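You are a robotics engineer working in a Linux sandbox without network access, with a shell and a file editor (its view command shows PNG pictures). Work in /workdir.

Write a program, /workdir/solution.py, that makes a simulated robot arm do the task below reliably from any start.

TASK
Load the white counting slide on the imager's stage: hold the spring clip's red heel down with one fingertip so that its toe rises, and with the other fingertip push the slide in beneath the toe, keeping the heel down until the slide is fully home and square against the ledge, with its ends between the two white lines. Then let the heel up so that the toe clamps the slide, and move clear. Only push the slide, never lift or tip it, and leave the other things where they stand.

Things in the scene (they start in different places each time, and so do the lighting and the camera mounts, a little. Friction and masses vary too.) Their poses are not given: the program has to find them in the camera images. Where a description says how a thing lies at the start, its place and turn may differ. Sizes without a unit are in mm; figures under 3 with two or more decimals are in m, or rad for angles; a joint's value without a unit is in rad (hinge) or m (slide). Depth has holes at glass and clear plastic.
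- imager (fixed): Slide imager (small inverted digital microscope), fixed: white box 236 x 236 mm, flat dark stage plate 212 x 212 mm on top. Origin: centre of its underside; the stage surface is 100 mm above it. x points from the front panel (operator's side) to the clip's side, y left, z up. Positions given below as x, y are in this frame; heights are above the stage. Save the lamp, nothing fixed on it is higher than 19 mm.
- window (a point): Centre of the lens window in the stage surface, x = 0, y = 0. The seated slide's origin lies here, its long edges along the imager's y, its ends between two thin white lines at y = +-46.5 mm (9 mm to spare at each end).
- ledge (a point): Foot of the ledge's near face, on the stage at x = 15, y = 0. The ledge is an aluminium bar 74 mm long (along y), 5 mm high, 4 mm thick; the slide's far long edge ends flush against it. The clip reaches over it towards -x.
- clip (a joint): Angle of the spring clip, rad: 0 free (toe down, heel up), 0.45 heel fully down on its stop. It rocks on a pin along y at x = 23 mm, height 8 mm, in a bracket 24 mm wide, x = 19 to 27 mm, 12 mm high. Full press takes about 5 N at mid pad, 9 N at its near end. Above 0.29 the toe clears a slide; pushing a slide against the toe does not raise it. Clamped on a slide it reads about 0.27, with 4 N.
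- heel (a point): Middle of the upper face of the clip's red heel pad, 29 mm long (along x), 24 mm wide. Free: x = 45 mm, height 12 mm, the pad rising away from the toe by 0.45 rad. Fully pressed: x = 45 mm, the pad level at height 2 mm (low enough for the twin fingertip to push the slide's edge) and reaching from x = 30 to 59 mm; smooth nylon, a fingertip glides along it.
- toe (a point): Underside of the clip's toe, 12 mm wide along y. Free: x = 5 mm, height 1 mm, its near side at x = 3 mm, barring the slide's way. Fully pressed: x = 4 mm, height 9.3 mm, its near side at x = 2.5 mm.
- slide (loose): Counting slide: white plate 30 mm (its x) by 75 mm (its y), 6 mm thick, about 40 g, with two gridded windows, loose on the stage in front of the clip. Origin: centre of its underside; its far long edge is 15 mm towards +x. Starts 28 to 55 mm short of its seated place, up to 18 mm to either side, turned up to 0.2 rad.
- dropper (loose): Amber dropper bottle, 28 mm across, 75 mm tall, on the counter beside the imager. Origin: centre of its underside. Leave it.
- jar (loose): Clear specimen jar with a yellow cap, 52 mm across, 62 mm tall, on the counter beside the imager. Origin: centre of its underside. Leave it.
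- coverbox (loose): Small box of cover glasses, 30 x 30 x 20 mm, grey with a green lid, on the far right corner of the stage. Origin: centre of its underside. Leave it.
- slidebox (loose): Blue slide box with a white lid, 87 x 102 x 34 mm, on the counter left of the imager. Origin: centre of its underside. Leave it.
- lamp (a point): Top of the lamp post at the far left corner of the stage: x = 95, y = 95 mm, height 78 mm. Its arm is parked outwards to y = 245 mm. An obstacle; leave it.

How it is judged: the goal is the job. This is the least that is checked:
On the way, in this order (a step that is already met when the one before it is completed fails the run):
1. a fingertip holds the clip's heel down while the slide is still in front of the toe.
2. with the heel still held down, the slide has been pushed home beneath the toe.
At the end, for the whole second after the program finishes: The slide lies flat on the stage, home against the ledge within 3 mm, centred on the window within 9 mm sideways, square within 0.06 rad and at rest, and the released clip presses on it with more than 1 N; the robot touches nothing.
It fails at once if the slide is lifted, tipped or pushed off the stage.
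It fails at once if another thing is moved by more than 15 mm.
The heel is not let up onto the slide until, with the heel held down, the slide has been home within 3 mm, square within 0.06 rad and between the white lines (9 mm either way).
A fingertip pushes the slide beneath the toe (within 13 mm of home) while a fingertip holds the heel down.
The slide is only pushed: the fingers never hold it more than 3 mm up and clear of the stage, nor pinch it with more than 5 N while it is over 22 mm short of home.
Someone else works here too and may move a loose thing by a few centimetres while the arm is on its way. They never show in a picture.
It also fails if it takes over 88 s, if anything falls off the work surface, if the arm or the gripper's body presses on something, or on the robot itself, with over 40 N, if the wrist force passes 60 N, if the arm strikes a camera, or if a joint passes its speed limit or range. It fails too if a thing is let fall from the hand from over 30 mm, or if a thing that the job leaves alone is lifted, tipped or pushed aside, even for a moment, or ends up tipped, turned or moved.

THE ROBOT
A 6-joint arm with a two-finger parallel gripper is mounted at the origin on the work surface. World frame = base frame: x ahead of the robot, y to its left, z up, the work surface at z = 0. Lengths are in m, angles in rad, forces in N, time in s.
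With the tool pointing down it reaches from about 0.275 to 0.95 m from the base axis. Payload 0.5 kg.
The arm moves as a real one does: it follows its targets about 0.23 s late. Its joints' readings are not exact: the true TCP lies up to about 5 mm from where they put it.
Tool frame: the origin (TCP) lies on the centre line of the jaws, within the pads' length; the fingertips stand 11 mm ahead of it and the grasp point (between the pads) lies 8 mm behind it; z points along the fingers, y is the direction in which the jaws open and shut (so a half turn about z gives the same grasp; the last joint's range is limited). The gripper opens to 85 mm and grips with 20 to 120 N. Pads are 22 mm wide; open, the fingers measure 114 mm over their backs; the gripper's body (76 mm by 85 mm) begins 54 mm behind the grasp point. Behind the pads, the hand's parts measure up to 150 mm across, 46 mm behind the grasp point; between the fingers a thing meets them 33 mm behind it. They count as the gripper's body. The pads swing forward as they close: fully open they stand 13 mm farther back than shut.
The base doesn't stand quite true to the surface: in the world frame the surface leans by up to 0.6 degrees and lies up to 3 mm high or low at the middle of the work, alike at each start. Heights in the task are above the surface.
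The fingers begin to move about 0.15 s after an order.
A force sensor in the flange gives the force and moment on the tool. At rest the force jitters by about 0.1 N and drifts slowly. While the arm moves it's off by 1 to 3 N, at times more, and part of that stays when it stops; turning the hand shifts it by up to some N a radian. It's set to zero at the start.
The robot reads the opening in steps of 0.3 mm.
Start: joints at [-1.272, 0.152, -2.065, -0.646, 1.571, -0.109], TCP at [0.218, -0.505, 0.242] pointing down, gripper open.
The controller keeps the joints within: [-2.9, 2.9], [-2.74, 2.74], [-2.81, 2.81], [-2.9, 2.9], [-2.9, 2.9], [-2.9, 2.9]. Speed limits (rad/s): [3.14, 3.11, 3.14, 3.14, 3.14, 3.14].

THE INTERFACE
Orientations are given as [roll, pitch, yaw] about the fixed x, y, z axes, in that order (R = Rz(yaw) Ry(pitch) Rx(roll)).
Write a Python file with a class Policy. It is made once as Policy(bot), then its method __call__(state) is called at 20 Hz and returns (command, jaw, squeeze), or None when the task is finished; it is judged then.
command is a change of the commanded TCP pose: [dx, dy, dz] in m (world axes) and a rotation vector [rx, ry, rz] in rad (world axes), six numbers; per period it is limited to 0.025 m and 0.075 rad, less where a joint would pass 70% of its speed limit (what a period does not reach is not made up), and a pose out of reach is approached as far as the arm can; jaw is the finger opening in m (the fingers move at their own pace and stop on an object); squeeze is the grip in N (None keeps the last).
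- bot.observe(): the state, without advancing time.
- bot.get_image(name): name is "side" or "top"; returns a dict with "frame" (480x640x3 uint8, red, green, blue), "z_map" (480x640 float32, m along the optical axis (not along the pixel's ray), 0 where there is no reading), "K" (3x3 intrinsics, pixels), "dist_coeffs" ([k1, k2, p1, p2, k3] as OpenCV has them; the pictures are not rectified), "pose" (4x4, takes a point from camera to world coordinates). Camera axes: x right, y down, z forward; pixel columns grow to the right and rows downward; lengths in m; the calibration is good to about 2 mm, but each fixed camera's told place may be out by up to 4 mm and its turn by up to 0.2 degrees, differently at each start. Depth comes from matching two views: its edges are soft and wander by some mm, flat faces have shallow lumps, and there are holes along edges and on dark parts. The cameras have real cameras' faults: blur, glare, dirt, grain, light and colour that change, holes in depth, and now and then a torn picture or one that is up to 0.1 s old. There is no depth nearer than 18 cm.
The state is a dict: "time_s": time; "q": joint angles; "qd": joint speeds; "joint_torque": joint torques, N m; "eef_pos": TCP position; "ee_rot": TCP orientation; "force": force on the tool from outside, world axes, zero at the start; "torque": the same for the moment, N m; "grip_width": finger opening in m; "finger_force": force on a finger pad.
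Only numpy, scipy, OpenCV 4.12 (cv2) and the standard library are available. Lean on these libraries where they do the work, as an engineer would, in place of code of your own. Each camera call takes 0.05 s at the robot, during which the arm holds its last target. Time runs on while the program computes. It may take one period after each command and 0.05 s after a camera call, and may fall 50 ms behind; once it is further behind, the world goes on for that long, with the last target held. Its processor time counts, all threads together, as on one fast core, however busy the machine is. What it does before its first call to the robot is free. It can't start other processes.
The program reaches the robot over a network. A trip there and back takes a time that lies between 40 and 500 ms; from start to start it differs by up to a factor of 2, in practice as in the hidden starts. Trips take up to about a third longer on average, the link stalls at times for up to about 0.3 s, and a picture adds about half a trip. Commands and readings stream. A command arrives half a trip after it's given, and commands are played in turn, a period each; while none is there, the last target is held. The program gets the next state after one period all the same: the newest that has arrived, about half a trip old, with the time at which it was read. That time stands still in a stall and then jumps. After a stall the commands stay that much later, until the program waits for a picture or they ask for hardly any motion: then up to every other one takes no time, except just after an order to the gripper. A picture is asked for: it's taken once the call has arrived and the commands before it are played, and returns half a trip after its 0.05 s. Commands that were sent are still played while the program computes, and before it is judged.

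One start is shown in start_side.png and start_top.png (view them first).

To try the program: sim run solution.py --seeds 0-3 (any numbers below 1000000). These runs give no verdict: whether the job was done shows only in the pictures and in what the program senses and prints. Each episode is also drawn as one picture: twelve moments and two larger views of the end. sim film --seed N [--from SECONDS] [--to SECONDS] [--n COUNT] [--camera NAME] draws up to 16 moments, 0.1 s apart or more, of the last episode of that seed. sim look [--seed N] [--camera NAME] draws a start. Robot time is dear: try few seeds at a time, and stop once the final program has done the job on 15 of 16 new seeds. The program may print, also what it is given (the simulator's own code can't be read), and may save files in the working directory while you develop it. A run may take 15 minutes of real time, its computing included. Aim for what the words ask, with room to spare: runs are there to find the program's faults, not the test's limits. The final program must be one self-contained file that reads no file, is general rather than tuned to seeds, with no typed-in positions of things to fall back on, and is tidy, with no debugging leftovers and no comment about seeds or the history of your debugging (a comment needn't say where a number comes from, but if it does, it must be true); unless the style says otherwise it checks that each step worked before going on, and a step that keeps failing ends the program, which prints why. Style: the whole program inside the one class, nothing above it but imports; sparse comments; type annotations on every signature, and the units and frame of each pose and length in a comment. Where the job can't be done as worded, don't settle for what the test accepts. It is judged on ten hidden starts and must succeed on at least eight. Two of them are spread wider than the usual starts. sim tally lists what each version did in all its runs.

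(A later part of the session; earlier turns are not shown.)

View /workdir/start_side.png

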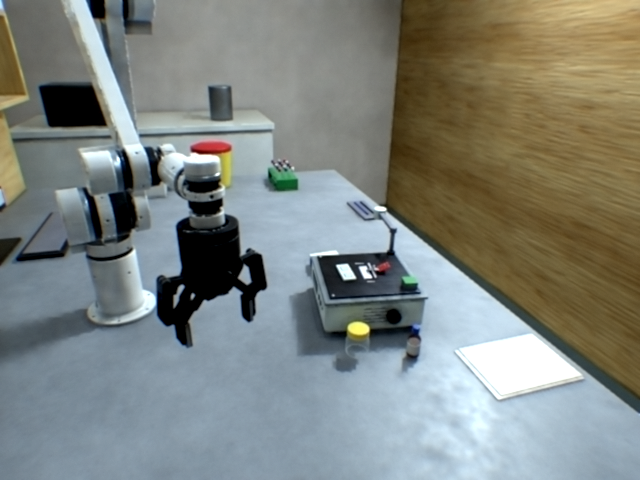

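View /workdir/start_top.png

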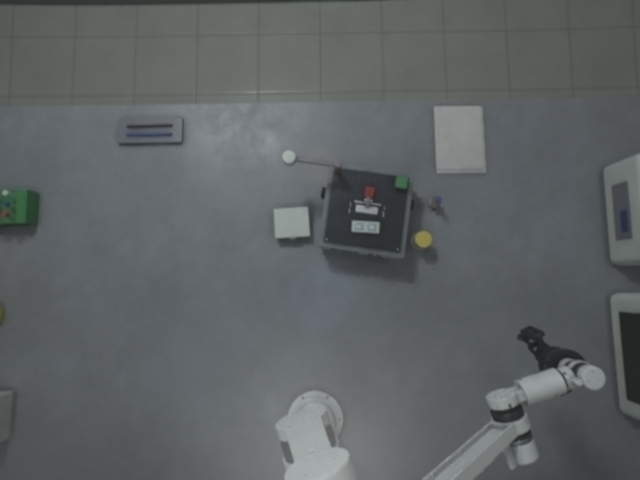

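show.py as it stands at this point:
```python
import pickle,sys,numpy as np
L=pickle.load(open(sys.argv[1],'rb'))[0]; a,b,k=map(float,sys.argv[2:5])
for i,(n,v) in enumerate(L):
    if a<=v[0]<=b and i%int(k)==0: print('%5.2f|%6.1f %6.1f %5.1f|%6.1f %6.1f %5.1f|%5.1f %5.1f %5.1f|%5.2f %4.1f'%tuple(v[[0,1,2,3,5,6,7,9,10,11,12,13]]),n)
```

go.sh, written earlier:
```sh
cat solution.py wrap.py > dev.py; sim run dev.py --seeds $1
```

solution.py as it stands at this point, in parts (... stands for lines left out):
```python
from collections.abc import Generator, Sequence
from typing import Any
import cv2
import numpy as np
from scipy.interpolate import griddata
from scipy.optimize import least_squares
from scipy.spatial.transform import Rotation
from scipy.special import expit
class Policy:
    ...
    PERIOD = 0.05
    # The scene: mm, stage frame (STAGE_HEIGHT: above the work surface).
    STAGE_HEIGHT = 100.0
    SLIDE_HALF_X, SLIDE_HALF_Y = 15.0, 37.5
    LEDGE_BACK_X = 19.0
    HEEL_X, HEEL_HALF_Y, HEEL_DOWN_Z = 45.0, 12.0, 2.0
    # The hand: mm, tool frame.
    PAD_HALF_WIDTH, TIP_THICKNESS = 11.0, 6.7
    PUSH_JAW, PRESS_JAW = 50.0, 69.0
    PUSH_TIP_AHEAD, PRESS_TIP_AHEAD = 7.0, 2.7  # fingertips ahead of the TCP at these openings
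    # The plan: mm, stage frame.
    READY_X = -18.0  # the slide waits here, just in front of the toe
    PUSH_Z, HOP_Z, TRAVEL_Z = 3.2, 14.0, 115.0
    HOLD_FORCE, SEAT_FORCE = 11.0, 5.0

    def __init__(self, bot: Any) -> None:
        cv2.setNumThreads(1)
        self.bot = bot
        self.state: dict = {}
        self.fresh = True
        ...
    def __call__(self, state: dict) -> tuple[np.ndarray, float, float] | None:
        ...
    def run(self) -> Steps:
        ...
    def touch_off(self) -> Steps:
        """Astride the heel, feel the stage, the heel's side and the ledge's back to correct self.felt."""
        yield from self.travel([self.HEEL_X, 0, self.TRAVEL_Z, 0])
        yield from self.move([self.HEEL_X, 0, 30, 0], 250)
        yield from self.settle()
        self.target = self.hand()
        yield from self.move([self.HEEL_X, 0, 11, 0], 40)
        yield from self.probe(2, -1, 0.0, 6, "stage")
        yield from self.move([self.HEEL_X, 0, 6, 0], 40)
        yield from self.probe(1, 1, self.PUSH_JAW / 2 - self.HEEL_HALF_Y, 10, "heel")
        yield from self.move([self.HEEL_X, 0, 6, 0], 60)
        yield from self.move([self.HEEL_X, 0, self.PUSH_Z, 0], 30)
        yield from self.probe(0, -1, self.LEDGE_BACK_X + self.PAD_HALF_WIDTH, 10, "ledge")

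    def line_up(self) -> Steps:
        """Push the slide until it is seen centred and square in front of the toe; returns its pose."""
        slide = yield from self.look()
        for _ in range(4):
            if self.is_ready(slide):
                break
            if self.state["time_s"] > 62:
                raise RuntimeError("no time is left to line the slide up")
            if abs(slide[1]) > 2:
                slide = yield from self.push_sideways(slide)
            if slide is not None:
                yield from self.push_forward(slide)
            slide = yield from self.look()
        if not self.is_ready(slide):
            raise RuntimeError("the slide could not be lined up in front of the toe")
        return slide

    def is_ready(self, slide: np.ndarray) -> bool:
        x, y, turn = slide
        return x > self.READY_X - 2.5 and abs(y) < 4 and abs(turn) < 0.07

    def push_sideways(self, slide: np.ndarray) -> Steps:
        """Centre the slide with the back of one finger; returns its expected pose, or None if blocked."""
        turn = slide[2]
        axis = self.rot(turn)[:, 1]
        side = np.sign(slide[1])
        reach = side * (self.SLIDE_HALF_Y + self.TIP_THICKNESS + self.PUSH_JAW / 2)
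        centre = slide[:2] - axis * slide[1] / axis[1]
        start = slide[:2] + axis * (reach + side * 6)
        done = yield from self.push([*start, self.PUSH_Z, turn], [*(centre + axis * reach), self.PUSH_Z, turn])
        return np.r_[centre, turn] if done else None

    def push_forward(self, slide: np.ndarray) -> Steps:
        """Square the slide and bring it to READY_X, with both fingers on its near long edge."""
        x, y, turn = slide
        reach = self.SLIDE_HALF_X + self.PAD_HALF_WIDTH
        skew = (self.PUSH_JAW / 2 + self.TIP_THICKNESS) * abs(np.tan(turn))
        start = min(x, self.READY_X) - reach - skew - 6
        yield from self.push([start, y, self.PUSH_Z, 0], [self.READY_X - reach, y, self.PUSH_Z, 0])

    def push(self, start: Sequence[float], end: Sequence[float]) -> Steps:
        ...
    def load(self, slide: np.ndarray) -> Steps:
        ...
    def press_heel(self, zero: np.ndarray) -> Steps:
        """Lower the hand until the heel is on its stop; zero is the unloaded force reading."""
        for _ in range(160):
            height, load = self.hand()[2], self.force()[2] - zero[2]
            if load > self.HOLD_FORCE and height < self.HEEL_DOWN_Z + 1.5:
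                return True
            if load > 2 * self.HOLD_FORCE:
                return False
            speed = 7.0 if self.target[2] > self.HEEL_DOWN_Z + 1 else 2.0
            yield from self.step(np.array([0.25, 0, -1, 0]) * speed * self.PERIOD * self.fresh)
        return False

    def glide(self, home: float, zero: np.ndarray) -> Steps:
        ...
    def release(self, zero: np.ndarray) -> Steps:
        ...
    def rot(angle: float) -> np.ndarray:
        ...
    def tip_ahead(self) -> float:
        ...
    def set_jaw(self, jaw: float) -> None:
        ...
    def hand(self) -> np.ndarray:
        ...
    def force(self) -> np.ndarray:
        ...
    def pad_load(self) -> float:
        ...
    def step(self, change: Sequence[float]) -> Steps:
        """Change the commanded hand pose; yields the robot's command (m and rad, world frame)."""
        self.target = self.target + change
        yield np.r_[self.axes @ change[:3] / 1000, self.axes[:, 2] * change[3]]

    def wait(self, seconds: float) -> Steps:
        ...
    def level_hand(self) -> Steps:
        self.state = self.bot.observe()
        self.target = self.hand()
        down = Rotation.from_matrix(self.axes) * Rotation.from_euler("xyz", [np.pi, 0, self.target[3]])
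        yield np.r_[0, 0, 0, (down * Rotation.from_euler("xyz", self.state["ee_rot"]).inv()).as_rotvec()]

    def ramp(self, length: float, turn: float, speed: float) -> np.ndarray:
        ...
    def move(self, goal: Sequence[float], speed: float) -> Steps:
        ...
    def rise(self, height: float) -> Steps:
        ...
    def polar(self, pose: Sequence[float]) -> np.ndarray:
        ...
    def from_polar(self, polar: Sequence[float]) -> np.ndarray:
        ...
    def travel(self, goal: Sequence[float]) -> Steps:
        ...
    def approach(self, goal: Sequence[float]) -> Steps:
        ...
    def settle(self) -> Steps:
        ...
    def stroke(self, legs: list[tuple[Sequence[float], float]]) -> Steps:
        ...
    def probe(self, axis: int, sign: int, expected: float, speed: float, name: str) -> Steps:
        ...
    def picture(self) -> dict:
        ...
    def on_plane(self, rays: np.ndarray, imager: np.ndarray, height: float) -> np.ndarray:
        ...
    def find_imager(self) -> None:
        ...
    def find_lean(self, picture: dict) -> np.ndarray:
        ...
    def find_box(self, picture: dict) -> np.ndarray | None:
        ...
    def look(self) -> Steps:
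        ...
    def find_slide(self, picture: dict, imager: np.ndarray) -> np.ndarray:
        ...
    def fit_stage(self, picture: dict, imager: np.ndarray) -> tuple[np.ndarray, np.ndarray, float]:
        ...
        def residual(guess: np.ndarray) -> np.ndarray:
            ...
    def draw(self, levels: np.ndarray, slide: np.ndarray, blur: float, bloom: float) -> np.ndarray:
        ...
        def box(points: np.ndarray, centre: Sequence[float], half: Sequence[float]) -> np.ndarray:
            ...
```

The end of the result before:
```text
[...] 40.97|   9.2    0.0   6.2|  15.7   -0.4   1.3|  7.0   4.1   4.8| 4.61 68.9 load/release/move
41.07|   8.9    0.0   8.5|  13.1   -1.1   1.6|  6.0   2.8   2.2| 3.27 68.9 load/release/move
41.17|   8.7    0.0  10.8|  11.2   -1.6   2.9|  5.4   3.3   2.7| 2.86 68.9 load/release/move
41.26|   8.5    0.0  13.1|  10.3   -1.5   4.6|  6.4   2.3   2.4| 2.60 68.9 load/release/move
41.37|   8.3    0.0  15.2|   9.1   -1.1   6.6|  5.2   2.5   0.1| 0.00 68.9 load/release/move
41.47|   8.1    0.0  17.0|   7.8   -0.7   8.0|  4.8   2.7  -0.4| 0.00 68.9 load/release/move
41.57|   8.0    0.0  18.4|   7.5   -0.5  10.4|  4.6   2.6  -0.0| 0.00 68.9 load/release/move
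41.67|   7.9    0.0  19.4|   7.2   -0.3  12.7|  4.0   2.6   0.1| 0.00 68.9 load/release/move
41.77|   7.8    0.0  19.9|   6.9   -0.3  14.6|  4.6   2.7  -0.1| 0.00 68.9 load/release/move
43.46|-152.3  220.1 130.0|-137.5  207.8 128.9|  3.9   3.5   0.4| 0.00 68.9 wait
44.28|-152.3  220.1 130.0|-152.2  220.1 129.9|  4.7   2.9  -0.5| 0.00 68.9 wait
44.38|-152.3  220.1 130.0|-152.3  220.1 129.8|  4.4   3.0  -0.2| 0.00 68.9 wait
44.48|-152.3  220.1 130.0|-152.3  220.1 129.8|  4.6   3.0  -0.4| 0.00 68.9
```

```bash
cd /workdir; cat > ed.py <<'E'
import re
s=open('solution.py').read()
def rep(a,b):
    global s
    assert s.count(a)==1,a
    s=s.replace(a,b)
def method(name,new):
    global s
    m=re.search(r'    def %s\(.*?(?=\n    (def |@|# ----)|\Z)'%name,s,re.S); s=s[:m.start()]+new.lstrip('\n')+s[m.end():]
def save(): open('solution.py','w').write(s)
E
python3 - <<'E'
from ed import *
rep("TIP_THICKNESS = 11.0, 6.7","TIP_THICKNESS = 10.5, 6.7")
rep("= 7.0, 2.7","= 7.0, 2.4")
rep("    HOLD_FORCE, SEAT","    TILT = 0.015  # about y: keeps the pushing fingertip a little higher than the one on the heel\n    HOLD_FORCE, SEAT")
rep('''        self.target = self.hand()
        down = Rotation.from_matrix(self.axes) * Rotation.from_euler("xyz", [np.pi, 0, self.target[3]])''','''        self.target = self.hand()
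        down = Rotation.from_matrix(self.axes) * Rotation.from_euler("xzy", [np.pi, self.target[3], self.TILT])''')
rep('''self.axes[:, 2] * change[3]]''','''self.axes @ [self.TILT, 0, 1] * change[3]]''')
rep("height < self.HEEL_DOWN_Z + 1.5","height < self.HEEL_DOWN_Z + 2")
rep("self.HEEL_DOWN_Z + 1 else 2.0","self.HEEL_DOWN_Z + 1 else 3.0")
rep("            if abs(slide[1]) > 2:","            if abs(self.off_centre(slide)) > 2:")
rep('''    def push_sideways(''','''    def off_centre(self, slide: np.ndarray) -> float:
        """The y of the middle of the slide's near edge, about which the slide turns when it is squared."""
        return slide[1] - self.SLIDE_HALF_X * np.sin(slide[2])

    def push_sideways(''')
rep("side = np.sign(slide[1])","side = np.sign(self.off_centre(slide))")
rep("axis * slide[1] / axis[1]","axis * self.off_centre(slide) / axis[1]")
rep("        x, y, turn = slide\n        reach","        x, y, turn = slide[0], self.off_centre(slide), slide[2]\n        reach")
save()
E
sh go.sh 20-25
```

```text
seed 20: ran (47.47 s, 1.02 s of it while the program computed)
  peaks (forces smoothed over 0.04 s; joint_speed as a share of its limit): {'wrist_N': 26.12, 'joint_speed': 0.56}
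  printed:
    t 0.0 dim [-0.74 -1.41  0.   -0.  ] slide [-43.16 -15.28] 0.194 q 0.98
    t 15.9 dim [ 0.12 -0.03  0.    0.  ] slide [-43.33 -15.2 ] 0.197 q 0.98
    t 30.0 dim [ 0.49 -0.    0.    0.  ] slide [-18.72  -0.07] -0.009 q 0.98
    press True 37.8167 [1.3  0.1  2.14 1.57] [-5.67  0.62 11.57]
    glide True 40.7167 [20.53  0.51  1.62  1.57] [-12.07  -0.18  17.1 ]
    t 45.1 dim [0.34 0.13 0.   0.  ] slide [0.54 0.54] 0.001 q 0.98
    Loaded: x 0.5 mm, y 0.5 mm, turned 0.001 rad
    logs/485_85.pkl felt-seen [-2.24  5.   -2.42] seen [485.68  85.47 103.3    0.01]
seed 21: ran (46.09 s, 1.21 s of it while the program computed)
  peaks (forces smoothed over 0.04 s; joint_speed as a share of its limit): {'wrist_N': 26.43, 'joint_speed': 0.53}
  printed:
    t 0.0 dim [-1.59 -1.27  0.   -0.  ] slide [-37.7   16.93] -0.153 q 0.95
    t 16.2 dim [-0.05 -0.04  0.    0.  ] slide [-37.65  16.96] -0.154 q 0.95
    t 29.3 dim [-0.19 -0.13  0.    0.  ] slide [-17.7   -0.41] -0.014 q 0.94
    press True 36.5083 [2.09 0.43 2.33 1.57] [-5.98 -1.3  11.5 ]
    glide True 39.0583 [19.89  0.79  1.82  1.57] [-12.48  -1.6   16.4 ]
    t 43.6 dim [-0.53  0.    0.    0.  ] slide [ 0.43 -0.16] -0.003 q 0.93
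    Loaded: x 0.4 mm, y -0.2 mm, turned -0.003 rad
    logs/583_46.pkl felt-seen [-4.71 -4.18 -6.3 ] seen [583.24  46.26 105.83  -0.29]
seed 22: ran (45.83 s, 1.13 s of it while the program computed)
  peaks (forces smoothed over 0.04 s; joint_speed as a share of its limit): {'wrist_N': 28.7, 'joint_speed': 0.28}
  printed:
    t 0.0 dim [-1.59 -0.39  0.   -0.01] slide [-42.25  17.34] 0.139 q 0.96
    t 15.4 dim [-0.03  0.01  0.   -0.  ] slide [-42.16  17.28] 0.139 q 0.96
    t 28.5 dim [ 0.21 -0.04  0.   -0.  ] slide [-18.19   0.91] -0.010 q 0.96
    press True 36.1833 [ 2.   -0.38  2.17 -1.57] [-5.79  0.87 11.61]
    glide True 38.8 [20.11 -0.73  1.63 -1.57] [-13.53  -0.05  17.14]
    t 43.4 dim [0.04 0.04 0.   0.  ] slide [0.05 0.58] 0.002 q 0.96
    Loaded: x 0.0 mm, y 0.6 mm, turned 0.002 rad
    logs/548_-14.pkl felt-seen [-1.29  3.57 -1.11] seen [548.17 -14.73 100.65   0.1 ]
seed 23: ran (45.24 s, 0.87 s of it while the program computed)
  peaks (forces smoothed over 0.04 s; joint_speed as a share of its limit): {'wrist_N': 25.02, 'joint_speed': 0.55}
  printed:
    t 0.0 dim [-0.89 -0.17  0.   -0.  ] slide [-37.4  13. ] -0.113 q 0.96
    t 15.9 dim [-0.01  0.01  0.    0.  ] slide [-37.36  12.98] -0.113 q 0.96
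    t 28.4 dim [ 0.24 -0.16  0.    0.  ] slide [-18.9    0.27] -0.013 q 0.95
    press True 35.3917 [0.67 0.52 2.3  1.57] [-6.25 -1.38 11.09]
    glide True 38.3417 [20.12  0.92  1.77  1.57] [-12.23  -1.03  16.35]
    t 42.9 dim [-0.11 -0.    0.    0.  ] slide [-0.21  0.36] 0.006 q 0.96
    Loaded: x -0.2 mm, y 0.4 mm, turned 0.006 rad
    logs/514_65.pkl felt-seen [-4.67  4.25 -3.54] seen [514.06  65.53 103.87  -0.27]
seed 24: ran (43.33 s, 1.16 s of it while the program computed)
  peaks (forces smoothed over 0.04 s; joint_speed as a share of its limit): {'wrist_N': 26.44, 'joint_speed': 0.56}
  printed:
    t 0.0 dim [ 0.02 -0.78  0.   -0.02] slide [-39.19   2.43] -0.170 q 0.97
    t 13.4 dim [-0.    0.01  0.   -0.  ] slide [-39.21   2.43] -0.169 q 0.97
    t 26.4 dim [ 0.38 -0.12  0.   -0.  ] slide [-18.55   0.74] -0.006 q 0.97
    press True 33.775 [ 1.36 -0.5   2.26 -1.57] [-5.65  1.09 11.34]
    glide True 36.475 [20.43 -0.97  1.74 -1.57] [-11.94  -0.11  16.87]
    t 40.9 dim [ 0.6  -0.24  0.   -0.  ] slide [-0.34  0.71] -0.010 q 0.97
    Loaded: x -0.3 mm, y 0.7 mm, turned -0.010 rad
    logs/461_-89.pkl felt-seen [ 1.09 -3.83  0.73] seen [461.53 -89.66  98.94   0.01]
seed 25: ran (46.08 s, 0.78 s of it while the program computed)
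  peaks (forces smoothed over 0.04 s; joint_speed as a share of its limit): {'wrist_N': 26.93, 'joint_speed': 0.52}
  printed:
    t 0.0 dim [-0.99  0.62  0.   -0.01] slide [-54.63 -11.17] 0.112 q 0.96
    t 14.9 dim [ 0.    0.04  0.   -0.  ] slide [-54.57 -11.17] 0.113 q 0.96
    t 28.4 dim [-0.15  0.    0.   -0.  ] slide [-18.42   0.87] -0.002 q 0.94
    press True 36.0333 [ 2.41 -0.86  2.07 -1.57] [-5.19  1.48 11.03]
    glide True 39.0917 [20.53 -1.45  1.53 -1.57] [-15.04   0.96  17.7 ]
    t 43.7 dim [-0.46  0.19  0.   -0.  ] slide [0.18 0.15] 0.010 q 0.93
    Loaded: x 0.2 mm, y 0.2 mm, turned 0.010 rad
    logs/585_-255.pkl felt-seen [ 0.98  1.68 -0.69] seen [ 585.75 -255.53   98.1    -0.09]
seed 20 drawn, picture: /workdir/pics/film_25_20.png
seed 21 drawn, picture: /workdir/pics/film_25_21.png
seed 22 drawn, picture: /workdir/pics/film_25_22.png
seed 23 drawn, picture: /workdir/pics/film_25_23.png
seed 24 drawn, picture: /workdir/pics/film_25_24.png
seed 25 drawn, picture: /workdir/pics/film_25_25.png
6 run
```

View /workdir/pics/film_25_21.png

```bash
cd /workdir; cat > summ.py <<'E'
import pickle,sys,glob,os,numpy as np,cv2
np.set_printoptions(precision=1,suppress=True,linewidth=200)
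from solution import Policy
from scipy.interpolate import griddata
rows=[]
for f in sorted(glob.glob('logs/*.pkl'),key=os.path.getmtime)[-int(sys.argv[1]):]:
    D=pickle.load(open(f,'rb')); L=D[0]; N=np.array([n for n,v in L]); A=np.array([v for n,v in L])
    def sel(k): return A[np.char.find(N,k)>=0]
    o=f[5:-4].ljust(9)
    for k in('push_sideways','push_forward'):
        a=sel(k); c=a[a[:,12]>0.02] if len(a) else a
        if len(c): o+=' %s z %.1f..%.1f min %.1f load %.2f'%(k[5:9],c[:,7].min(),c[:,7].max(),a[:,7].min(),c[:,12].max())
    a=sel('touch_off'); o+=' touch %.0fN'%np.linalg.norm(a[:,9:12],axis=1).max()
    a=sel('glide')
    if len(a): o+=' glide z %.1f..%.1f load %.1f..%.1f'%(a[:,7].min(),a[:,7].max(),a[:,12].min(),a[:,12].max())
    a=sel('release')
    if len(a): up=a[a[:,7]>a[0,7]+.5]; o+=' rel back %.1f'%(a[0,5]-up[0,5])
    print(o)
    if len(D)>1:
        p=Policy(None); p.eye=D[3]; r=[]
        for pic in [D[1][i] for i in (0,1,-2,-1)]:
            X=p.on_plane(pic['rays'],D[2],0); m=abs(X).max(-1)<150; v,u=np.nonzero(m); g=-(np.arange(240)-119.5)
            C=np.linalg.lstsq(np.c_[X[m],np.ones(len(u))],np.c_[u,v])[0]; G=np.dstack([g[:,None]+0*g,g[None]+0*g[:,None],np.ones((240,240))])@C
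            r.append(cv2.remap(pic['rgb'],G.astype('f4'),None,cv2.INTER_CUBIC)[...,::-1])
        rows.append(np.vstack(r))
cv2.imwrite('r.png',np.hstack(rows))
E
python3 summ.py 6
```

View /workdir/r.png

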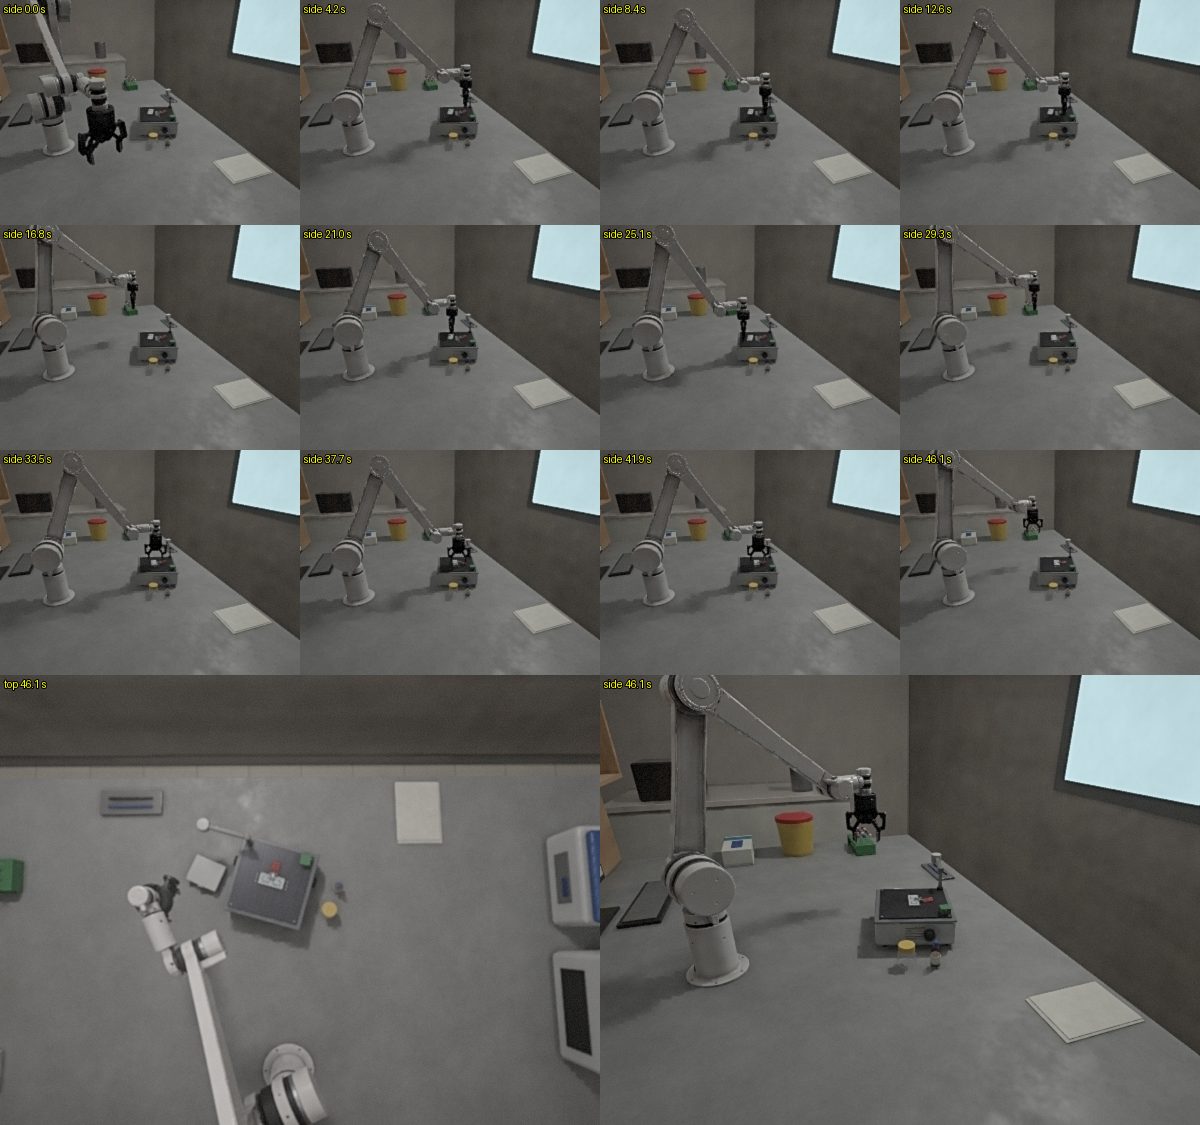

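```text
485_85    side z 1.3..2.9 min 1.3 load 0.27 forw z 2.9..3.4 min 2.9 load 0.26 touch 25N glide z 1.6..2.1 load 9.9..17.8 rel back 4.7
548_-14   side z 1.9..3.0 min 1.9 load 0.14 forw z 2.9..3.5 min 2.3 load 0.15 touch 10N glide z 1.6..2.2 load 10.2..19.2 rel back 4.5
514_65    side z 0.4..2.9 min 0.4 load 0.20 forw z 2.9..3.5 min 2.9 load 0.29 touch 13N glide z 1.8..2.3 load 9.3..17.0 rel back 5.8
583_46    side z 0.2..3.1 min 0.2 load 0.14 forw z 3.0..3.5 min 3.0 load 0.15 touch 19N glide z 1.8..2.3 load 9.5..17.6 rel back 6.1
461_-89   side z 2.7..2.9 min 2.7 load 0.17 forw z 3.0..3.5 min 2.7 load 1.80 touch 15N glide z 1.7..2.3 load 8.7..17.5 rel back 4.7
585_-255  side z 0.1..2.9 min 0.1 load 0.21 forw z 2.9..3.2 min 2.9 load 0.15 touch 13N glide z 1.5..2.1 load 10.5..19.4 rel back 5.1
```

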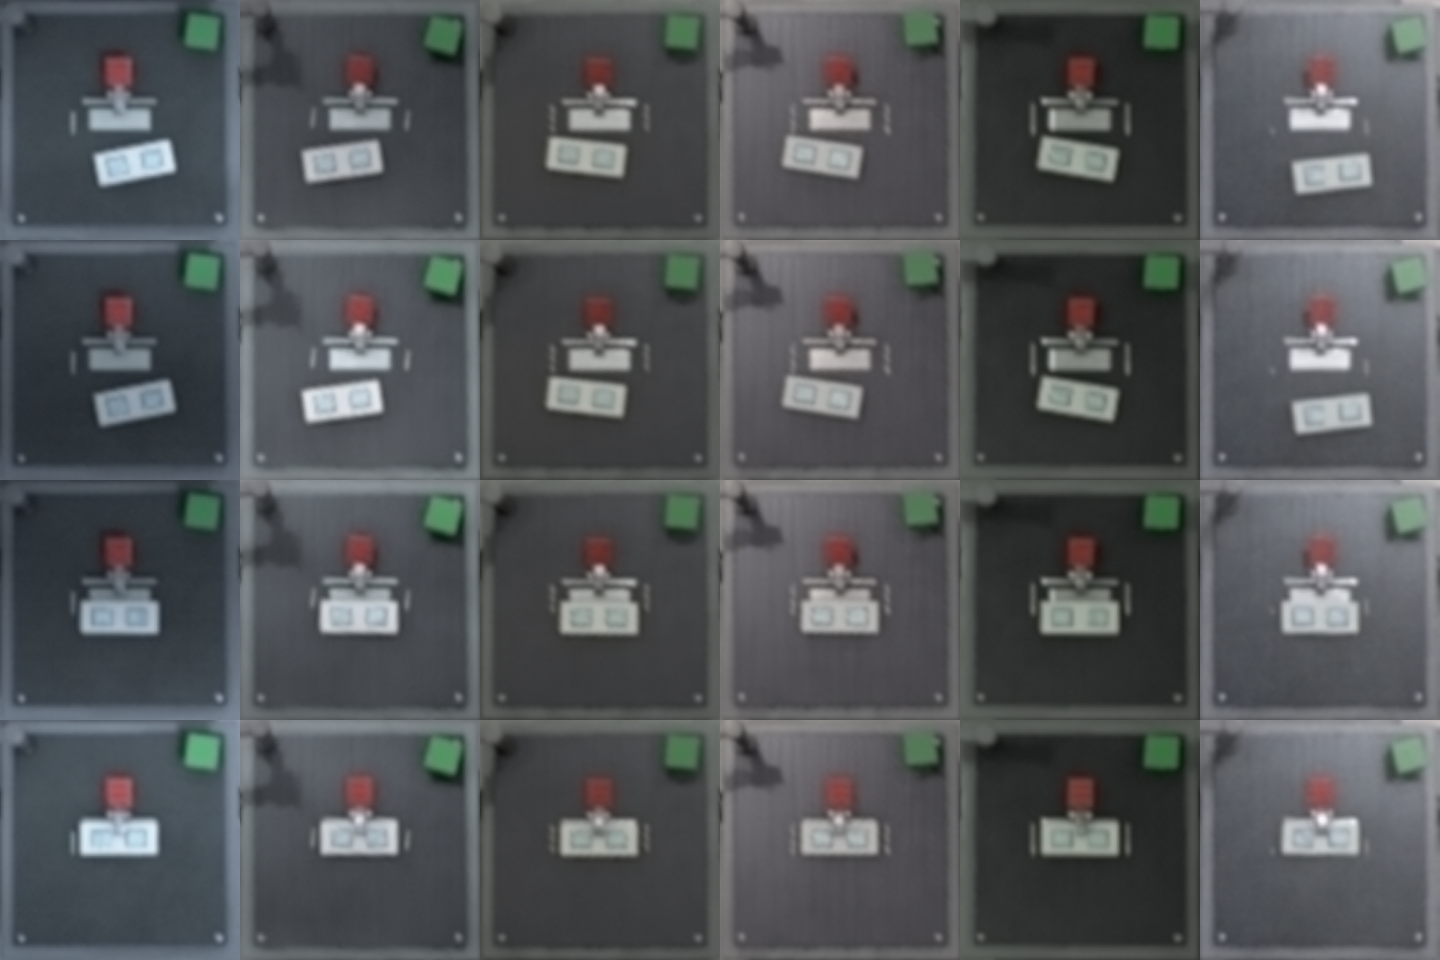

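```bash
cd /workdir; python3 show.py logs/585_-255.pkl 15 26 2 | grep sideways | grep -v approach; echo; python3 show.py logs/461_-89.pkl 15 26 1 | awk -F'|' '{split($5,a," "); if (a[1]>0.3) print}'; echo;  python3 show.py logs/485_85.pkl 6 15 1 | awk -F'|' '{split($5,a," "); if (a[1]>0.01) {if(!f)print p; f=1; print} else f=0; p=$0}'
```

```text
17.77| -44.5 -100.0  13.6| -44.4 -100.8  14.0| -0.0  -0.1   0.8| 0.00 50.0 line_up/push_sideways/push/push/stroke
17.88| -44.7  -98.4  12.9| -44.5 -100.8  13.9| -0.3  -0.2   0.8| 0.00 50.0 line_up/push_sideways/push/push/stroke
17.96| -44.9  -96.7  12.1| -44.5 -100.8  13.8| -0.1   0.0   1.1| 0.00 50.0 line_up/push_sideways/push/push/stroke
18.06| -45.0  -95.1  11.4| -44.5 -100.4  13.6|  0.4  -0.3   1.0| 0.00 50.0 line_up/push_sideways/push/push/stroke
18.17| -45.2  -93.8  10.8| -44.7  -99.2  13.0|  0.6  -0.2   0.6| 0.00 50.0 line_up/push_sideways/push/push/stroke
18.27| -45.3  -92.8   9.8| -44.9  -97.8  12.3| -0.1   0.2   0.4| 0.00 50.0 line_up/push_sideways/push/push/stroke
18.37| -45.4  -91.8   8.8| -45.0  -96.2  11.6|  0.1  -0.3   0.9| 0.00 50.0 line_up/push_sideways/push/push/stroke
18.47| -45.5  -90.8   7.9| -45.2  -94.8  10.9| -0.6  -0.2   0.2| 0.00 50.0 line_up/push_sideways/push/push/stroke
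18.57| -45.6  -89.8   6.9| -45.2  -93.7  10.4| -0.3  -0.2   0.8| 0.00 50.0 line_up/push_sideways/push/push/stroke
18.67| -45.8  -88.8   6.0| -45.4  -92.6   9.3| -0.1  -0.7   0.2| 0.00 50.0 line_up/push_sideways/push/push/stroke
18.77| -45.9  -87.8   5.0| -45.6  -91.6   8.3|  0.2  -0.7   0.5| 0.00 50.0 line_up/push_sideways/push/push/stroke
18.88| -46.0  -86.8   4.0| -45.7  -90.5   7.2|  0.2  -0.3   0.2| 0.00 50.0 line_up/push_sideways/push/push/stroke
18.98| -46.1  -85.9   3.2| -45.8  -89.5   6.3|  0.2  -0.0   0.4| 0.00 50.0 line_up/push_sideways/push/push/stroke
19.07| -46.3  -83.9   3.2| -45.9  -88.5   5.5|  0.0  -0.4   1.2| 0.00 50.0 line_up/push_sideways/push/push/stroke
19.17| -46.5  -81.9   3.2| -46.0  -87.5   4.5|  0.2   0.0   0.9| 0.00 50.0 line_up/push_sideways/push/push/stroke
19.26| -46.8  -79.9   3.2| -46.1  -86.5   3.7| -0.3  -0.5   0.7| 0.00 50.0 line_up/push_sideways/push/push/stroke
19.36| -47.0  -77.9   3.2| -46.3  -85.1   3.0|  0.4  -0.2   0.5| 0.00 50.0 line_up/push_sideways/push/push/stroke
19.46| -47.2  -76.0   3.2| -46.7  -83.3   2.1| -0.5  -0.7   0.8| 0.00 50.0 line_up/push_sideways/push/push/stroke
19.57| -47.4  -74.0   3.2| -47.1  -81.1   1.1| -0.2   0.1   0.5| 0.00 50.0 line_up/push_sideways/push/push/stroke
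19.66| -47.7  -72.0   3.2| -47.5  -79.2   0.2| -0.1  -0.4   0.9| 0.21 50.0 line_up/push_sideways/push/push/stroke
19.77| -47.9  -70.0   3.2| -47.7  -77.0   0.4| -0.1   0.4   0.3| 0.09 50.0 line_up/push_sideways/push/push/stroke
19.88| -48.1  -68.0   3.2| -47.7  -75.1   1.5| -0.1   0.4   0.3| 0.09 50.0 line_up/push_sideways/push/push/stroke
19.97| -48.2  -67.1   3.2| -47.7  -73.4   2.2| -0.1  -0.1  -0.4| 0.09 50.0 line_up/push_sideways/push/push
20.07| -48.2  -67.1   3.2| -47.9  -71.3   2.6|  1.1   0.0   0.3| 0.09 50.0 line_up/push_sideways/push/push
20.18| -48.2  -67.1   3.2| -48.1  -69.4   2.7| -0.2  -0.4   0.4| 0.08 50.0 line_up/push_sideways/push/push
20.27| -48.2  -67.1   3.2| -48.2  -68.2   2.8|  0.6  -0.2   0.0| 0.08 50.0 line_up/push_sideways/push/push
20.37| -48.2  -67.1   3.2| -48.3  -67.5   2.9| -0.4  -0.1  -0.0| 0.09 50.0 line_up/push_sideways/push/push
20.47| -48.2  -67.1   3.2| -48.3  -67.3   2.9|  0.0  -0.3   0.5| 0.09 50.0 line_up/push_sideways/push/push
20.56| -47.9  -70.9   4.6| -48.3  -67.2   2.9|  0.3  -0.2   0.4| 0.09 50.0 line_up/push_sideways/push/push/move
20.67| -47.8  -72.2   8.3| -48.3  -67.1   2.9|  0.3  -0.2   0.5| 0.08 50.0 line_up/push_sideways/push/push/rise/move
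20.77| -47.8  -72.2  18.0| -48.3  -67.1   2.9|  0.2  -0.3   0.5| 0.06 50.0 line_up/push_sideways/push/push/rise/move

23.18| -59.0    0.0   3.2| -67.0   -0.2   3.3| -0.0  -1.3   0.6| 0.40 50.0 line_up/push_forward/push/push/stroke
23.23| -58.0    0.0   3.2| -66.0   -0.2   3.3|  0.4  -1.1   0.6| 0.51 50.0 line_up/push_forward/push/push/stroke
23.28| -57.0    0.0   3.2| -65.0   -0.2   3.3|  0.5  -1.7   0.7| 0.62 50.0 line_up/push_forward/push/push/stroke
23.32| -56.0    0.0   3.2| -64.4   -0.2   3.2|  0.2  -1.7   0.5| 0.68 50.0 line_up/push_forward/push/push/stroke
23.38| -55.0    0.0   3.2| -63.1   -0.2   3.2| -0.8  -1.4   0.5| 0.83 50.0 line_up/push_forward/push/push/stroke
23.43| -54.0    0.0   3.2| -62.3   -0.2   3.2| -0.4  -1.5   0.9| 0.85 50.0 line_up/push_forward/push/push/stroke
23.48| -53.0    0.0   3.2| -61.2   -0.1   3.1| -0.9  -1.9   0.6| 0.91 50.0 line_up/push_forward/push/push/stroke
23.53| -52.0    0.0   3.2| -60.2   -0.1   3.1| -0.8  -1.0   0.9| 1.05 50.0 line_up/push_forward/push/push/stroke
23.57| -51.0    0.0   3.2| -59.3   -0.1   3.1| -0.6  -1.4   1.0| 1.10 50.0 line_up/push_forward/push/push/stroke
23.63| -50.0    0.0   3.2| -58.2   -0.1   3.1| -0.2  -1.8   1.6| 1.17 50.0 line_up/push_forward/push/push/stroke
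23.68| -49.0    0.0   3.2| -57.2   -0.0   3.1|  0.6  -1.6   1.2| 1.23 50.0 line_up/push_forward/push/push/stroke
23.73| -48.0    0.0   3.2| -56.2   -0.0   3.1|  0.6  -1.1   1.3| 1.28 50.0 line_up/push_forward/push/push/stroke
23.75| -47.0    0.0   3.2| -55.9   -0.0   3.1|  0.1  -0.8   1.6| 1.30 50.0 line_up/push_forward/push/push/stroke
23.83| -46.0    0.0   3.2| -54.2   -0.0   3.1| -0.2  -1.4   1.4| 1.38 50.0 line_up/push_forward/push/push/stroke
23.87| -45.0    0.0   3.2| -53.6   -0.0   3.1|  0.1  -1.1   1.8| 1.41 50.0 line_up/push_forward/push/push/stroke
23.93| -44.0    0.0   3.2| -52.2   -0.0   3.1|  0.1  -0.9   2.0| 1.47 50.0 line_up/push_forward/push/push/stroke
23.98| -43.5    0.0   3.2| -51.4   -0.0   3.1| -0.2  -1.5   1.9| 1.50 50.0 line_up/push_forward/push/push/stroke
24.03| -43.5    0.0   3.2| -50.3   -0.0   3.0| -0.0  -1.1   1.5| 1.54 50.0 line_up/push_forward/push/push
24.08| -43.5    0.0   3.2| -49.3   -0.0   3.0| -0.7  -1.1   1.4| 1.57 50.0 line_up/push_forward/push/push
24.12| -43.5    0.0   3.2| -48.4   -0.0   3.0| -0.9  -1.4   1.5| 1.59 50.0 line_up/push_forward/push/push
24.18| -43.5    0.0   3.2| -47.3   -0.0   3.0| -0.3  -1.4   1.3| 1.62 50.0 line_up/push_forward/push/push
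24.23| -43.5    0.0   3.2| -46.3   -0.0   3.0| -0.7  -1.4   1.5| 1.64 50.0 line_up/push_forward/push/push
24.28| -43.5    0.0   3.2| -45.5   -0.0   3.0|  0.3  -0.9   1.1| 1.66 50.0 line_up/push_forward/push/push
24.33| -43.5    0.0   3.2| -44.8   -0.0   3.0|  0.1  -1.5   1.7| 1.72 50.0 line_up/push_forward/push/push
24.38| -43.5    0.0   3.2| -44.4   -0.0   3.0|  0.0  -1.2   1.6| 1.77 50.0 line_up/push_forward/push/push
24.43| -43.5    0.0   3.2| -44.2   -0.0   3.0| -0.6  -1.2   2.0| 1.79 50.0 line_up/push_forward/push/push
24.48| -43.5    0.0   3.2| -44.0    0.0   3.0| -0.2  -1.3   1.9| 1.79 50.0 line_up/push_forward/push/push
24.52| -43.5    0.0   3.2| -43.9    0.0   3.0| -0.2  -1.3   1.9| 1.78 50.0 line_up/push_forward/push/push
24.58| -44.8    0.0   3.7| -43.8    0.0   3.0| -0.1  -1.0   1.7| 1.78 50.0 line_up/push_forward/push/push/move
24.63| -47.5    0.0   4.7| -43.7    0.0   3.0| -0.1  -1.1   1.9| 1.78 50.0 line_up/push_forward/push/push/move
24.68| -48.8    0.0   5.2| -43.7    0.0   3.0| -0.2  -1.2   1.8| 1.79 50.0 line_up/push_forward/push/push/move
24.73| -48.8    0.0   8.4| -43.7    0.0   3.0|  0.0  -1.0   1.9| 1.80 50.0 line_up/push_forward/push/push/rise/move
24.78| -48.8    0.0  14.8| -43.7    0.0   3.0|  0.1  -1.0   1.7| 1.74 50.0 line_up/push_forward/push/push/rise/move
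24.83| -48.8    0.0  18.0| -43.7    0.0   3.0|  0.4  -1.2   1.7| 1.62 50.0 line_up/push_forward/push/push/rise/move

 7.58|  45.0    0.0  -2.8|  44.9    0.0  -0.5| -2.8  -3.0   0.1| 0.00 50.0 touch_off/probe
 7.63|  45.0    0.0   5.0|  44.9    0.0   0.0| -6.3  -3.9   5.2| 5.38 50.0 touch_off/probe
 7.67|  45.0    0.0   5.0|  45.0    0.1  -0.0| -9.6  -4.3   9.8| 9.50 50.0 touch_off/probe/wait
 7.73|  45.0    0.0   5.0|  45.0    0.1  -0.1|-11.2  -4.4  11.4|11.07 50.0 touch_off/probe/wait
 7.78|  45.0    0.0   5.0|  45.0    0.1  -0.1|-13.3  -4.7  14.4|14.12 50.0 touch_off/probe/wait
 7.83|  45.0    0.0   5.0|  45.0    0.1  -0.1|-16.1  -5.1  18.9|18.43 50.0 touch_off/probe/wait
 7.88|  45.0    0.0   5.0|  45.0    0.1  -0.1|-15.9  -5.2  18.8|18.51 50.0 touch_off/probe/wait
 7.93|  45.0    0.0   5.0|  45.0    0.1  -0.1|-15.9  -5.3  18.9|18.59 50.0 touch_off/probe/wait
 7.98|  45.0    0.0   5.0|  44.9    0.1  -0.1| -7.0  -4.4  10.8|10.49 50.0 touch_off/probe/wait
 8.03|  45.0    0.0   5.0|  44.7    0.1   0.0| -0.4  -3.3   3.0| 2.38 50.0 touch_off/probe/wait
 8.08|  45.0    0.0   5.0|  44.3    0.1   0.0| -0.6  -2.5   2.8| 2.31 50.0 touch_off/probe/wait
 8.12|  45.0    0.0   5.0|  43.8    0.1   0.1| -1.3  -2.6   2.0| 1.41 50.0 touch_off/probe/wait
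10.57|  45.0   21.5   6.0|  44.9   17.7   5.8| -2.9  -3.1   0.2| 0.00 50.0 touch_off/probe
10.63|  45.0    8.0   6.0|  44.9   13.0   5.8| -3.1  -5.7   0.3| 2.79 50.0 touch_off/probe
10.66|  45.0    8.0   6.0|  44.9   13.0   5.7| -2.9  -6.4   0.3| 3.38 50.0 touch_off/probe/wait
10.72|  45.0    8.0   6.0|  45.0   13.1   5.7| -3.0  -8.2   0.8| 5.05 50.0 touch_off/probe/wait
10.78|  45.0    8.0   6.0|  45.0   13.2   5.7| -3.3 -10.0   0.8| 7.00 50.0 touch_off/probe/wait
10.83|  45.0    8.0   6.0|  45.0   13.2   5.7| -3.7 -10.1   1.1| 6.99 50.0 touch_off/probe/wait
10.88|  45.0    8.0   6.0|  45.0   13.2   5.7| -3.7 -10.1   1.3| 6.91 50.0 touch_off/probe/wait
10.93|  45.0    8.0   6.0|  45.0   13.1   5.6| -5.1  -7.1   1.4| 4.28 50.0 touch_off/probe/wait
10.98|  45.0    8.0   6.0|  45.1   13.0   5.7| -4.0  -4.6   0.3| 1.57 50.0 touch_off/probe/wait
13.48|  24.5    0.0   3.2|  28.2   -0.5   2.9| -2.6  -2.6   0.5| 0.00 50.0 touch_off/probe
13.53|  24.0    0.0   3.2|  27.8   -0.5   2.9| -2.8  -2.7   0.3| 0.20 50.0 touch_off/probe
13.57|  23.5    0.0   3.2|  27.5   -0.5   3.1| -2.0  -2.3   0.2| 0.77 50.0 touch_off/probe
13.62|  34.5    0.0   3.2|  29.5   -0.5   3.3| -1.4  -2.4   0.6| 1.27 50.0 touch_off/probe
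13.68|  34.5    0.0   3.2|  29.3   -0.5   3.5| -0.6  -2.7   0.7| 1.81 50.0 touch_off/probe/wait
13.72|  34.5    0.0   3.2|  29.1   -0.6   3.6|  0.6  -2.8   0.5| 2.35 50.0 touch_off/probe/wait
13.78|  34.5    0.0   3.2|  28.8   -0.6   3.9|  1.8  -3.0   0.2| 3.19 50.0 touch_off/probe/wait
13.82|  34.5    0.0   3.2|  28.7   -0.6   4.0|  1.5  -2.7   0.3| 2.94 50.0 touch_off/probe/wait
13.88|  34.5    0.0   3.2|  28.7   -0.6   4.0|  1.6  -2.7   0.1| 3.31 50.0 touch_off/probe/wait
13.93|  34.5    0.0   3.2|  28.8   -0.6   4.0| -1.6  -2.7  -0.0| 1.12 50.0 touch_off/probe/wait
13.97|  34.5    0.0   3.2|  29.0   -0.6   3.9| -3.1  -2.9   0.3| 0.23 50.0 touch_off/probe/wait
```

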